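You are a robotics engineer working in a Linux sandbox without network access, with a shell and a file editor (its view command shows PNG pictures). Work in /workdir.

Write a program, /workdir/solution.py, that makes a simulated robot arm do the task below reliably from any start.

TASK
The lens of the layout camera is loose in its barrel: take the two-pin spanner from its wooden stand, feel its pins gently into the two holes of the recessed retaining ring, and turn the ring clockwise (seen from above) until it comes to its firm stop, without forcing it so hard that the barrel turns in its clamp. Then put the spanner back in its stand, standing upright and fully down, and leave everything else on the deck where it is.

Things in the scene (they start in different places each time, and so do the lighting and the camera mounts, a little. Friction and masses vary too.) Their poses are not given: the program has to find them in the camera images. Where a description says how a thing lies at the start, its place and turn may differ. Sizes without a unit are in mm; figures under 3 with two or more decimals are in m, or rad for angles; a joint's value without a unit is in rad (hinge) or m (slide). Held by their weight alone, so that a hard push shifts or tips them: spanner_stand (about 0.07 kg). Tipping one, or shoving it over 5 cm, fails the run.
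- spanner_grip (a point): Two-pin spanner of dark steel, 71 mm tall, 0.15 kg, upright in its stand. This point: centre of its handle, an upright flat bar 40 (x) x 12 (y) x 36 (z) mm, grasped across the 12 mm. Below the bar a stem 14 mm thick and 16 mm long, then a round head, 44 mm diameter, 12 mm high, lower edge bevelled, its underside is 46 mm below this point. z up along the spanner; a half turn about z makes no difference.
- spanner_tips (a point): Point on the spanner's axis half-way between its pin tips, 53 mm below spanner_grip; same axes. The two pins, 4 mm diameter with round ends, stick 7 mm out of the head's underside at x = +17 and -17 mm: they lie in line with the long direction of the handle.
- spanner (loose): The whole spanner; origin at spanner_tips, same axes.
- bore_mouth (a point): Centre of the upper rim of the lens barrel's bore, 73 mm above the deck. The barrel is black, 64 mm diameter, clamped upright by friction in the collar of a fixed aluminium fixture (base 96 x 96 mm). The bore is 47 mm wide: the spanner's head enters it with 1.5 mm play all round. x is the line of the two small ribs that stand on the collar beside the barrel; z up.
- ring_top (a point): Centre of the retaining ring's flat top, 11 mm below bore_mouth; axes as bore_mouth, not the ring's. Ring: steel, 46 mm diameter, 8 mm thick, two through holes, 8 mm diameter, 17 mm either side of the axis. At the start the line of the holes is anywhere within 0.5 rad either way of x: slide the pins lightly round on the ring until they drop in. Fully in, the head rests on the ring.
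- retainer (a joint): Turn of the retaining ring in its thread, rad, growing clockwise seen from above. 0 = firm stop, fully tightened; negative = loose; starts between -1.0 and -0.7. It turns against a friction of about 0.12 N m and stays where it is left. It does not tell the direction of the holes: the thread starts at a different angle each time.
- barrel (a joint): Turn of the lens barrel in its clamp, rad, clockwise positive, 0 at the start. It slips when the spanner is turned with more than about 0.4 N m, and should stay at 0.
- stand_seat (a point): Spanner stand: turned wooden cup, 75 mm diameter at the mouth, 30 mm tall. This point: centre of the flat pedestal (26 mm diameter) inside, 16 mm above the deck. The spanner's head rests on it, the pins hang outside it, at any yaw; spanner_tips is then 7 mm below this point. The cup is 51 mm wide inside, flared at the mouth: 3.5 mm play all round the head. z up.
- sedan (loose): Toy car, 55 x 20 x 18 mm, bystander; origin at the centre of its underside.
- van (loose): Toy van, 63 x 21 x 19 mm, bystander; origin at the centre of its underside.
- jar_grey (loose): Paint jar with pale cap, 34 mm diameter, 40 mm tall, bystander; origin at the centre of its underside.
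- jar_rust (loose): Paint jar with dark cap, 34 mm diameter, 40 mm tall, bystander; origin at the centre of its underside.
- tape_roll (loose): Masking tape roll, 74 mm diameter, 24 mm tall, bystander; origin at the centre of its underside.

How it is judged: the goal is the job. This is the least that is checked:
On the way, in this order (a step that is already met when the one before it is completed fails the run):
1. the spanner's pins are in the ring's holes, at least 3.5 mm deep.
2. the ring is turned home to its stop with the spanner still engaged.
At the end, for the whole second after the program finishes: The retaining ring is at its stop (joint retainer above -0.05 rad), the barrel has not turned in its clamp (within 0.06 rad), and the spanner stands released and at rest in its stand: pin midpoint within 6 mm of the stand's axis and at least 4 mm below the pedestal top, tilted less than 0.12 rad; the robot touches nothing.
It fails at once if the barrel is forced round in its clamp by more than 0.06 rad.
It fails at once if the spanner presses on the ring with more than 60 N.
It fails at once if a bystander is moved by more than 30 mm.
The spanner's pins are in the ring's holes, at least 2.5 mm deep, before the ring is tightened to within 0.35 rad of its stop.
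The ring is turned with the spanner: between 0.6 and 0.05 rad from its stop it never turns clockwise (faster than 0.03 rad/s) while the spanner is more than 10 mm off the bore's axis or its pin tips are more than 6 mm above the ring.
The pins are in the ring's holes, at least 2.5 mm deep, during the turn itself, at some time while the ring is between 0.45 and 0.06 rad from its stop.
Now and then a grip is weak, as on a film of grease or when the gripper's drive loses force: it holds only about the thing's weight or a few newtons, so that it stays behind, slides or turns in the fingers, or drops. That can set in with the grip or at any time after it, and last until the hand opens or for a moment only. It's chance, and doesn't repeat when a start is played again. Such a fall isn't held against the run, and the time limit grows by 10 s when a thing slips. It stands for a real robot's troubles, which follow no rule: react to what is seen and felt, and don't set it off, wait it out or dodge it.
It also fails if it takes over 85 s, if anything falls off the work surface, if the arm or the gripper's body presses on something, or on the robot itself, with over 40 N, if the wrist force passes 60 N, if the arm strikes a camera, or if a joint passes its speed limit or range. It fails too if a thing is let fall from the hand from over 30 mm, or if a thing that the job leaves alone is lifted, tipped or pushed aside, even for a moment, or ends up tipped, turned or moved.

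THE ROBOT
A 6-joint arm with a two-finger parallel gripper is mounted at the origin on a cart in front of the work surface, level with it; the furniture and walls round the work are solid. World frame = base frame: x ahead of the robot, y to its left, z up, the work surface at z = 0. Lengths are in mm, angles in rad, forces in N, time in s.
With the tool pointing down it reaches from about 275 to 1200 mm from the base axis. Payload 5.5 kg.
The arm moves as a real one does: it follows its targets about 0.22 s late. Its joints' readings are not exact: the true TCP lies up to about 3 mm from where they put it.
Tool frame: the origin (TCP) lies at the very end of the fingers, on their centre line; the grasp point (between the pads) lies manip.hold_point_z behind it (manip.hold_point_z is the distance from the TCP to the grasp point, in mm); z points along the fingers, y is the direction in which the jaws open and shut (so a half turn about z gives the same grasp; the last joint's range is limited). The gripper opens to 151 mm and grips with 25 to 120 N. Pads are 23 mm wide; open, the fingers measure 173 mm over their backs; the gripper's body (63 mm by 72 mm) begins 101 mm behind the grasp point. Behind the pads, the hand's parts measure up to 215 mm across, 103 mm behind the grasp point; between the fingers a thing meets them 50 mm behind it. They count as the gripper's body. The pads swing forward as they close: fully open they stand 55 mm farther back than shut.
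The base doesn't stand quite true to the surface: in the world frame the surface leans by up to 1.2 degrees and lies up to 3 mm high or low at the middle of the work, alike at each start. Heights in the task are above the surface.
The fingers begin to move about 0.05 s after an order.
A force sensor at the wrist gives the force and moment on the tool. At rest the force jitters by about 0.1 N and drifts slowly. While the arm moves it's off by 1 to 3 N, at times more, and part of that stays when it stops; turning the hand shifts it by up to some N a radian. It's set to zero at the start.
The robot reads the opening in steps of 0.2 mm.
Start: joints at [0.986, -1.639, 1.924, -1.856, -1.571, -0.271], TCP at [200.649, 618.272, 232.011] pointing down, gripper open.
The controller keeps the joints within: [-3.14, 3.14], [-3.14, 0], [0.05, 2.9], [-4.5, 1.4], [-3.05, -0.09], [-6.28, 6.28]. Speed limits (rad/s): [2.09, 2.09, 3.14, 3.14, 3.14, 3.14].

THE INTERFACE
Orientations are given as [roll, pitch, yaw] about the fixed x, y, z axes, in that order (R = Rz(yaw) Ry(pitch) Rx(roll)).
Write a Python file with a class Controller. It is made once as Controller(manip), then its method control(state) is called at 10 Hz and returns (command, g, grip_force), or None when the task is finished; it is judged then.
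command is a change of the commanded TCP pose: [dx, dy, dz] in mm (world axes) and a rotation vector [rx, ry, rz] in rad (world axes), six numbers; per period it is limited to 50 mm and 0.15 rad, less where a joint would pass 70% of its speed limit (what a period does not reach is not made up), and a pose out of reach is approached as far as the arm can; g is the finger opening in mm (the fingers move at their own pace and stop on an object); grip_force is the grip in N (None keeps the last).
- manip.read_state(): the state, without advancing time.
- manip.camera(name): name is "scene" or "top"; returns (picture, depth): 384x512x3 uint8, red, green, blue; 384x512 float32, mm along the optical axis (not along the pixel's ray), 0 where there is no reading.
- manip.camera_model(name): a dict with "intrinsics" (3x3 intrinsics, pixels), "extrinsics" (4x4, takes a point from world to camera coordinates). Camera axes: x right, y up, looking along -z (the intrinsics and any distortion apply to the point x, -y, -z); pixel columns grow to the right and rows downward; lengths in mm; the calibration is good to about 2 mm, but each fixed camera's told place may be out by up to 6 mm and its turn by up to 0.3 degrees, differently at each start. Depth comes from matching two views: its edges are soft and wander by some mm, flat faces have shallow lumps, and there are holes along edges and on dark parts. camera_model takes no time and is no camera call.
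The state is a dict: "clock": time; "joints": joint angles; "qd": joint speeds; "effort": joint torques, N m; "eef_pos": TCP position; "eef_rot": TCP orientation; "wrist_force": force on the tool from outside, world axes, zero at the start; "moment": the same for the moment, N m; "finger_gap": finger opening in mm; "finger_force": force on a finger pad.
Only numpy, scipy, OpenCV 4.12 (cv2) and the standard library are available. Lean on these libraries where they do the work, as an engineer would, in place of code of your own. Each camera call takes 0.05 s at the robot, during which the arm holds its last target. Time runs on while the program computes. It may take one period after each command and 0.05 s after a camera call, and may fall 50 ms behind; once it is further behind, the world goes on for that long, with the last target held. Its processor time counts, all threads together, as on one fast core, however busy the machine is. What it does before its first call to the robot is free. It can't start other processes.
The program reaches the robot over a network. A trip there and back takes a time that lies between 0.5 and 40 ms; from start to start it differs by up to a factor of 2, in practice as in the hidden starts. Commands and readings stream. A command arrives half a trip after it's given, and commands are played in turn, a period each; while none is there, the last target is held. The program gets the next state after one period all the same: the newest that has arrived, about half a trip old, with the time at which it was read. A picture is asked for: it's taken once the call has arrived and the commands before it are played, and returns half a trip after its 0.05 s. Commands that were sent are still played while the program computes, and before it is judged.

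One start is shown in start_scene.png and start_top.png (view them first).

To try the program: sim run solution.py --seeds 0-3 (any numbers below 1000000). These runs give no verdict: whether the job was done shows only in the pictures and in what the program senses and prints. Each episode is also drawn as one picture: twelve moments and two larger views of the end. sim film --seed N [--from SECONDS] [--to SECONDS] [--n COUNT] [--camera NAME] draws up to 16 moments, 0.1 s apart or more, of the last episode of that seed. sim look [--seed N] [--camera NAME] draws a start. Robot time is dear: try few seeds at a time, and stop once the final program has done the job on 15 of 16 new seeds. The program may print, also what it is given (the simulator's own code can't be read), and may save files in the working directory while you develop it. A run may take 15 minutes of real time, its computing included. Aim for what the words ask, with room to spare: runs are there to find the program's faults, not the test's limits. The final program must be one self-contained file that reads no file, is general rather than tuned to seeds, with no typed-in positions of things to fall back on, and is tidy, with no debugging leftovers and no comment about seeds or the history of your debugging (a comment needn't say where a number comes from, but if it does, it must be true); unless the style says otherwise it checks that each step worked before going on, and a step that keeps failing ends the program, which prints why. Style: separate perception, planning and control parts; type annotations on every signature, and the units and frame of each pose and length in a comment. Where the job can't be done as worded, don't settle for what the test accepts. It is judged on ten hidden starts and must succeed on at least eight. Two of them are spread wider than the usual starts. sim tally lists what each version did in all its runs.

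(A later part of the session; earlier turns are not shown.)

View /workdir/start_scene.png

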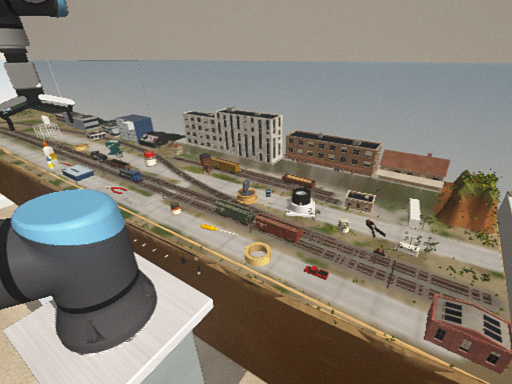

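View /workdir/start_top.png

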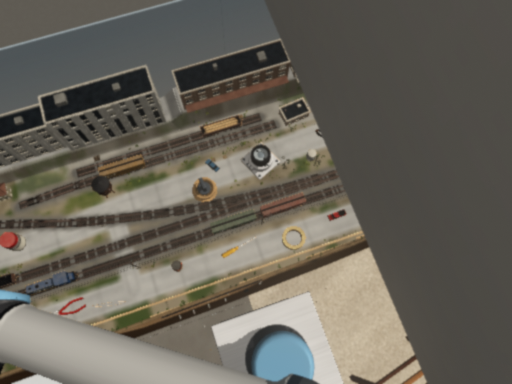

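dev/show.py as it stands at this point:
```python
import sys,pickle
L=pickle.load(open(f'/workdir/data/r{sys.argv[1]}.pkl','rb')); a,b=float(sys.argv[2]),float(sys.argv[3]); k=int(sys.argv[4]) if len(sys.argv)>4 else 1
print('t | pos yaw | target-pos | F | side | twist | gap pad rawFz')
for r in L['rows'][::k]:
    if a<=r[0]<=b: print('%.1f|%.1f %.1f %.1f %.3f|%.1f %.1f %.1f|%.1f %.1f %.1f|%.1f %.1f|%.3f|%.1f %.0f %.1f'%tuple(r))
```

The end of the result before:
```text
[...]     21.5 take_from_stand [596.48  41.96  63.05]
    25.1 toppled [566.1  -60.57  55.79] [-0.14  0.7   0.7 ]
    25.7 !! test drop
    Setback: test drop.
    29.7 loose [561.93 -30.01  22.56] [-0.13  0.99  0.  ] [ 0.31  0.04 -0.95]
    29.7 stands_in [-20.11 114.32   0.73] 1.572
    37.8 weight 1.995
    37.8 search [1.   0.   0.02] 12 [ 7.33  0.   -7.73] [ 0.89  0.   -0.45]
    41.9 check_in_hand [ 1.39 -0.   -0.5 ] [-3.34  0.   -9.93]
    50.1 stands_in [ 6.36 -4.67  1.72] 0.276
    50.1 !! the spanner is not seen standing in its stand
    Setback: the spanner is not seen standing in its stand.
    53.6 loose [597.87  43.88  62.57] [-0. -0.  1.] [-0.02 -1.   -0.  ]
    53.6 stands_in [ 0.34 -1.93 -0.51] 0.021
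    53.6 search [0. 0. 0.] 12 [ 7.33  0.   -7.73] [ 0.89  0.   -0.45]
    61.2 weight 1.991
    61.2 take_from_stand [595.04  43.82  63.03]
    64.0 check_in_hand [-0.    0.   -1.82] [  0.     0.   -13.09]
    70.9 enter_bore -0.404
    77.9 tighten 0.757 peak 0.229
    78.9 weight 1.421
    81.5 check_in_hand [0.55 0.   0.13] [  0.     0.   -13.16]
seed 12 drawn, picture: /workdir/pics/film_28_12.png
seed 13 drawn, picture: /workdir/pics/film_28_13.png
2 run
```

```bash
cd /workdir/dev; python3 show.py 92379 21.5 23.5; python3 show.py 92379 27.5 30; python3 show.py 109542 31 61 5; cd ..; sim film --seed 13 --from 34 --to 51 --n 12 --camera scene
```

View /workdir/pics/film_28_12.png

```text
t | pos yaw | target-pos | F | side | twist | gap pad rawFz
21.6|603.4 41.9 102.8 1.041|-2.5 -2.9 -40.7|-0.6 -0.7 -2.0|-1.9 -1.8|0.015|9.0 70 -1.9
21.6|602.4 41.0 88.9 1.059|-2.1 -2.6 -35.2|-1.0 -1.1 -1.2|-2.8 -2.6|0.008|9.0 70 -1.0
21.8|601.5 40.3 75.7 1.079|-1.5 -2.2 -27.1|-0.9 -1.2 -2.6|-2.8 -2.7|0.008|9.0 70 -2.4
21.9|602.1 39.8 66.1 1.103|-2.2 -1.8 -18.5|5.9 4.1 10.0|-0.7 -1.2|0.028|9.0 70 10.2
21.9|601.1 39.0 57.3 1.124|-1.1 -0.2 3.8|-10.8 -1.6 37.9|-13.6 -4.1|0.040|9.0 76 38.0
22.1|602.7 37.7 54.6 1.146|-2.6 1.1 6.6|-14.9 -6.2 47.4|-16.1 -6.8|0.119|9.0 79 47.6
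22.1|602.1 37.6 54.0 1.147|-2.0 1.2 7.2|4.6 2.5 21.6|4.3 0.6|0.194|9.0 73 21.8
22.2|600.8 38.0 56.3 1.136|-0.8 0.8 4.9|1.1 0.2 1.7|-1.9 -2.5|0.020|9.0 72 1.9
22.4|600.1 38.6 58.5 1.129|-0.1 0.2 2.7|-0.2 -0.0 -1.2|-3.2 -2.9|-0.002|9.0 71 -1.0
22.4|600.0 38.8 59.9 1.126|-0.1 -0.0 4.1|0.1 -0.0 -1.6|-3.0 -2.7|0.002|9.0 71 -1.4
22.6|600.0 38.9 60.6 1.125|-0.2 -0.2 14.3|0.0 -0.3 -2.2|-2.8 -2.6|0.010|9.0 71 -2.0
22.6|599.8 38.9 61.6 1.124|-0.5 -0.3 28.4|0.1 0.1 -2.8|-2.6 -2.4|0.011|9.0 71 -2.7
22.8|599.7 38.9 65.3 1.123|-0.7 -0.4 41.9|-0.2 -0.2 -3.3|-2.6 -2.4|0.012|9.0 71 -3.1
22.9|599.6 38.7 73.3 1.123|-0.9 -0.3 50.9|0.6 -0.1 -3.1|-2.5 -2.4|-0.011|9.0 71 -2.9
22.9|599.5 38.5 85.3 1.123|-1.2 -0.2 53.2|0.5 0.4 -2.7|-2.5 -2.3|0.014|9.0 71 -2.5
23.1|599.4 38.3 99.9 1.123|-1.3 -0.0 48.0|0.0 -0.1 -2.1|-2.9 -2.7|0.015|9.0 71 -1.9
23.1|599.2 38.0 115.4 1.124|-1.1 0.2 34.9|-0.5 0.1 -1.6|-3.1 -2.8|0.013|9.0 71 -1.5
23.2|599.0 37.9 129.6 1.124|-0.9 0.3 20.7|0.1 0.9 -1.1|-2.9 -2.7|0.013|9.0 71 -0.9
23.4|598.7 37.9 140.3 1.124|-0.6 0.3 10.1|0.1 -0.1 -0.6|-3.2 -3.0|0.017|9.0 71 -0.4
23.4|598.4 38.1 146.4 1.124|-0.3 0.2 4.0|-0.1 0.4 -1.4|-2.9 -2.7|0.009|9.0 71 -1.2
t | pos yaw | target-pos | F | side | twist | gap pad rawFz
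27.5|612.9 67.7 153.1 -0.499|0.0 0.0 -0.0|-0.1 0.1 0.0|4.9 4.4|0.005|9.0 71 -1.8
27.6|612.9 67.7 153.1 -0.499|0.1 0.1 -3.5|-0.1 0.0 0.0|0.0 0.0|-0.013|9.0 71 -1.8
28.0|612.9 67.7 153.1 -0.499|0.3 0.1 -12.9|-0.0 -0.1 0.2|-0.0 0.0|0.003|9.0 71 -1.6
28.1|613.0 67.7 152.4 -0.499|0.5 0.2 -25.7|-0.2 -0.1 0.5|-0.0 0.0|-0.009|9.0 71 -1.3
28.2|613.2 67.7 149.4 -0.499|0.6 0.3 -38.4|-0.0 0.1 0.7|-0.0 0.0|0.005|9.0 71 -1.1
28.3|613.4 67.8 142.4 -0.499|0.7 0.4 -47.8|0.2 -0.3 1.2|-0.0 0.0|0.003|9.0 71 -0.6
28.4|613.7 67.8 131.6 -0.499|0.7 0.4 -52.3|0.6 0.2 0.8|-0.0 -0.0|0.001|9.0 71 -1.0
28.5|614.1 67.9 118.1 -0.499|0.7 0.4 -51.2|-0.2 -0.1 0.4|0.0 -0.0|0.002|9.0 71 -1.4
28.6|614.4 68.0 103.2 -0.499|0.5 0.4 -44.2|0.7 0.7 -0.4|-0.0 -0.0|0.002|9.0 71 -2.2
28.7|614.6 68.1 88.5 -0.499|0.3 0.3 -31.3|-0.4 0.8 -0.9|0.0 -0.0|0.018|9.0 71 -2.7
t | pos yaw | target-pos | F | side | twist | gap pad rawFz
31.4|206.1 608.6 230.0 -1.879|32.4 -59.5 -12.7|-1.1 0.9 0.0|-0.0 0.4|-0.003|49.9 0 0.0
31.9|266.4 501.6 207.0 -1.821|67.5 -127.0 -27.1|-1.9 -0.2 -0.6|-0.3 0.9|-0.002|49.9 0 -0.6
32.4|371.6 314.1 166.3 -1.727|73.3 -142.5 -29.9|1.9 -0.3 0.0|-0.9 1.7|0.005|49.9 0 0.0
32.9|477.4 121.3 124.1 -1.644|51.6 -103.4 -20.6|1.4 -0.3 1.0|-1.7 2.5|-0.017|49.9 0 1.0
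33.4|540.3 -0.7 98.9 -1.599|8.7 -17.9 -6.4|0.3 -1.4 -1.1|-1.5 2.0|-0.005|49.9 0 -1.1
33.9|549.2 -17.7 78.0 -1.593|4.6 -5.6 -33.5|0.0 -0.0 0.2|-2.2 3.0|-0.017|34.0 0 0.2
34.4|558.9 -29.1 32.0 -1.593|6.3 -8.3 -16.4|0.4 -0.6 -0.0|-2.0 2.8|-0.009|34.0 0 -0.0
34.9|564.7 -36.6 16.0 -1.593|0.5 -0.8 -0.4|0.1 -0.1 -0.0|-2.1 2.9|-0.026|34.0 0 -0.0
35.4|564.9 -36.8 15.6 -1.593|0.3 -0.5 -0.1|-0.0 -0.0 -0.1|-2.1 2.9|-0.019|34.0 0 -0.1
35.9|565.2 -37.3 15.5 -1.593|-0.0 -0.0 0.0|0.0 0.1 -0.0|-0.0 -0.0|-0.004|34.0 0 0.0
36.4|565.2 -37.4 15.6 -1.593|-0.0 0.0 0.0|0.2 0.1 0.1|0.0 -0.0|-0.009|16.5 0 0.1
36.9|565.6 -37.5 16.0 -1.593|-0.5 0.1 6.5|0.2 -0.5 3.4|0.0 -0.7|0.011|8.6 71 3.5
37.4|564.9 -37.3 22.0 -1.593|0.1 -0.1 0.6|-0.0 -0.1 -2.0|0.1 0.0|-0.008|8.6 70 -2.0
37.9|564.9 -37.3 22.4 -1.593|-0.2 -0.2 15.7|0.1 -0.1 -2.2|0.1 -0.0|-0.011|8.6 70 -2.2
38.4|564.5 -37.7 66.5 -1.592|-1.9 -0.4 67.8|-0.1 -0.8 -2.8|0.4 -0.3|0.004|8.6 70 -2.8
38.9|563.7 -38.4 146.1 -1.562|-1.5 0.2 10.7|0.3 0.4 -1.0|0.1 -0.1|-0.005|8.4 70 -1.0
39.4|566.5 -28.5 155.4 -1.516|17.3 47.1 1.7|0.7 -2.3 -2.3|2.3 -3.6|-0.001|8.4 70 -2.3
39.9|590.5 36.2 156.9 -1.560|5.0 13.1 0.3|1.1 1.5 -1.9|2.8 -2.9|0.017|8.4 70 -1.8
40.4|593.4 50.0 154.6 -1.560|2.1 -0.7 2.6|0.4 0.1 -1.4|2.5 -5.8|0.331|8.4 70 -1.4
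40.9|593.4 50.9 155.1 -1.546|2.1 -1.5 2.1|0.8 -1.5 -1.9|2.0 -7.3|0.722|8.4 71 -1.9
41.4|595.2 49.5 156.7 -1.532|0.3 -0.1 0.5|0.3 -1.1 -2.6|1.4 -5.7|0.887|8.4 71 -2.6
41.9|595.4 49.4 157.1 -1.530|0.1 0.0 -4.0|-0.1 0.0 0.0|0.0 0.0|0.000|8.4 71 -2.0
42.7|596.2 49.3 132.0 -1.530|0.8 0.5 -48.4|-0.1 -0.5 1.2|0.0 -0.8|-0.001|8.4 71 -0.8
43.2|597.0 49.9 79.6 -1.531|0.2 -0.0 -3.1|-0.0 0.3 -0.6|-0.0 0.3|0.005|8.4 71 -2.6
43.7|597.2 49.8 75.6 -1.530|0.1 0.0 -3.1|-0.0 0.1 -0.0|0.0 0.1|0.007|8.4 71 -2.0
44.2|597.3 49.9 70.9 -1.530|0.1 0.0 -3.4|-0.0 -0.2 0.2|0.0 -0.2|-0.002|8.4 71 -1.8
44.7|597.4 49.9 65.9 -1.530|0.1 0.0 -3.4|-0.1 -0.1 -0.1|-0.0 -0.1|0.002|8.4 71 -2.1
45.2|597.5 50.0 61.0 -1.530|0.1 0.0 -1.6|0.1 -0.1 0.0|0.0 -0.1|-0.012|8.4 71 -2.0
45.7|597.5 49.9 58.8 -1.530|0.1 0.0 -1.1|0.2 -0.3 -0.1|0.0 -0.2|0.003|8.4 71 -2.1
46.2|597.6 50.0 57.1 -1.530|0.1 0.0 -1.1|0.2 -0.2 0.0|0.0 -0.2|0.006|8.4 71 -2.0
46.7|597.6 50.0 55.3 -1.530|0.1 0.0 -1.1|0.0 -0.3 0.1|-0.0 -0.3|0.001|8.4 71 -1.9
47.2|597.7 50.0 54.9 -1.530|-0.0 0.0 0.1|0.1 -0.2 2.0|-0.1 -0.2|0.003|25.5 0 0.0
47.7|597.5 45.9 57.2 -1.530|-0.2 -30.2 15.9|0.1 0.5 1.7|-0.0 0.5|0.002|34.0 0 -0.3
48.2|597.4 9.3 76.5 -1.531|-0.3 -3.6 6.2|0.1 -0.6 1.5|-0.1 -0.4|-0.010|34.0 0 -0.5
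48.7|596.3 6.2 87.0 -1.544|0.4 -0.6 15.0|0.4 -0.9 1.2|-0.0 0.4|0.004|34.0 0 -0.8
49.2|594.8 6.6 106.5 -1.557|1.4 -1.1 16.7|-0.3 -0.3 2.4|-0.0 3.8|0.028|34.0 0 0.4
49.7|595.3 5.7 125.7 -1.567|0.7 -0.3 5.1|-0.2 1.2 1.9|-0.0 8.3|0.000|34.0 0 -0.1
50.4|596.0 5.4 130.8 -1.571|0.0 0.0 13.6|-0.4 0.3 1.8|-0.0 8.9|-0.020|34.0 0 -0.2
50.9|596.2 5.4 161.7 -1.571|-2.1 3.0 8.6|-0.4 0.2 2.1|-0.1 8.9|-0.003|34.0 0 0.1
51.4|580.7 29.9 172.5 -1.584|-50.4 77.6 7.8|1.7 -0.7 1.6|0.4 8.5|0.045|34.0 0 -0.4
51.9|498.1 162.1 186.0 -1.650|-86.4 129.1 13.0|0.6 0.1 1.2|0.2 8.8|0.062|34.0 0 -0.8
52.4|376.2 353.6 205.2 -1.748|-88.2 129.3 13.1|-0.9 1.1 2.4|0.1 9.0|0.044|34.0 0 0.4
52.9|261.7 528.3 223.4 -1.838|-52.9 77.3 7.4|-0.5 0.9 1.5|-0.1 9.3|0.057|34.0 0 -0.5
53.4|204.5 612.8 231.5 -1.881|-3.9 5.5 0.5|-0.4 0.6 1.7|-0.1 9.2|0.051|34.0 0 -0.3
55.0|201.0 617.8 231.9 -1.884|16.5 -24.1 -5.6|-0.5 0.6 2.4|0.0 9.1|0.050|34.0 0 0.4
55.5|242.0 559.8 218.5 -1.854|68.9 -102.5 -24.2|-0.2 1.6 1.8|-0.1 9.3|0.045|34.0 0 -0.2
56.0|352.6 402.4 181.3 -1.773|88.4 -135.0 -31.7|-0.4 -0.3 3.4|-0.0 9.0|0.027|34.0 0 1.4
56.5|480.6 216.0 137.0 -1.678|72.7 -112.6 -26.0|0.4 0.7 1.4|0.1 8.7|0.014|34.0 0 -0.6
57.0|572.8 77.2 104.8 -1.607|21.5 -33.6 -7.8|0.9 -0.3 1.7|0.2 8.5|-0.019|34.0 0 -0.3
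57.5|593.4 45.3 93.6 -1.591|1.5 -1.5 -25.9|0.1 0.7 2.5|-0.1 8.9|-0.018|34.0 0 0.5
58.0|594.4 44.9 56.5 -1.591|0.9 -1.0 -7.4|-0.4 0.1 1.6|-0.0 8.9|-0.012|34.0 0 -0.4
58.5|594.6 44.9 49.2 -1.591|0.7 -1.0 -0.2|-0.1 0.4 2.2|-0.1 8.9|-0.015|34.0 0 0.2
59.0|595.1 44.2 49.0 -1.590|0.2 -0.3 0.0|-0.1 0.3 2.0|-0.1 8.9|-0.023|34.0 0 0.0
59.5|595.3 43.9 49.0 -1.590|-0.0 -0.0 0.0|-0.0 -0.0 0.0|0.1 -0.0|0.004|28.4 0 0.1
60.0|595.4 43.9 49.1 -1.590|-0.1 0.0 -0.0|-3.3 0.4 16.6|-3.4 0.5|-0.009|10.9 28 16.6
60.5|595.1 43.9 51.5 -1.590|0.1 -0.1 4.5|0.0 0.3 -2.1|-0.0 0.0|0.000|9.0 70 -2.0
picture: /workdir/pics/part_1_13.png
```

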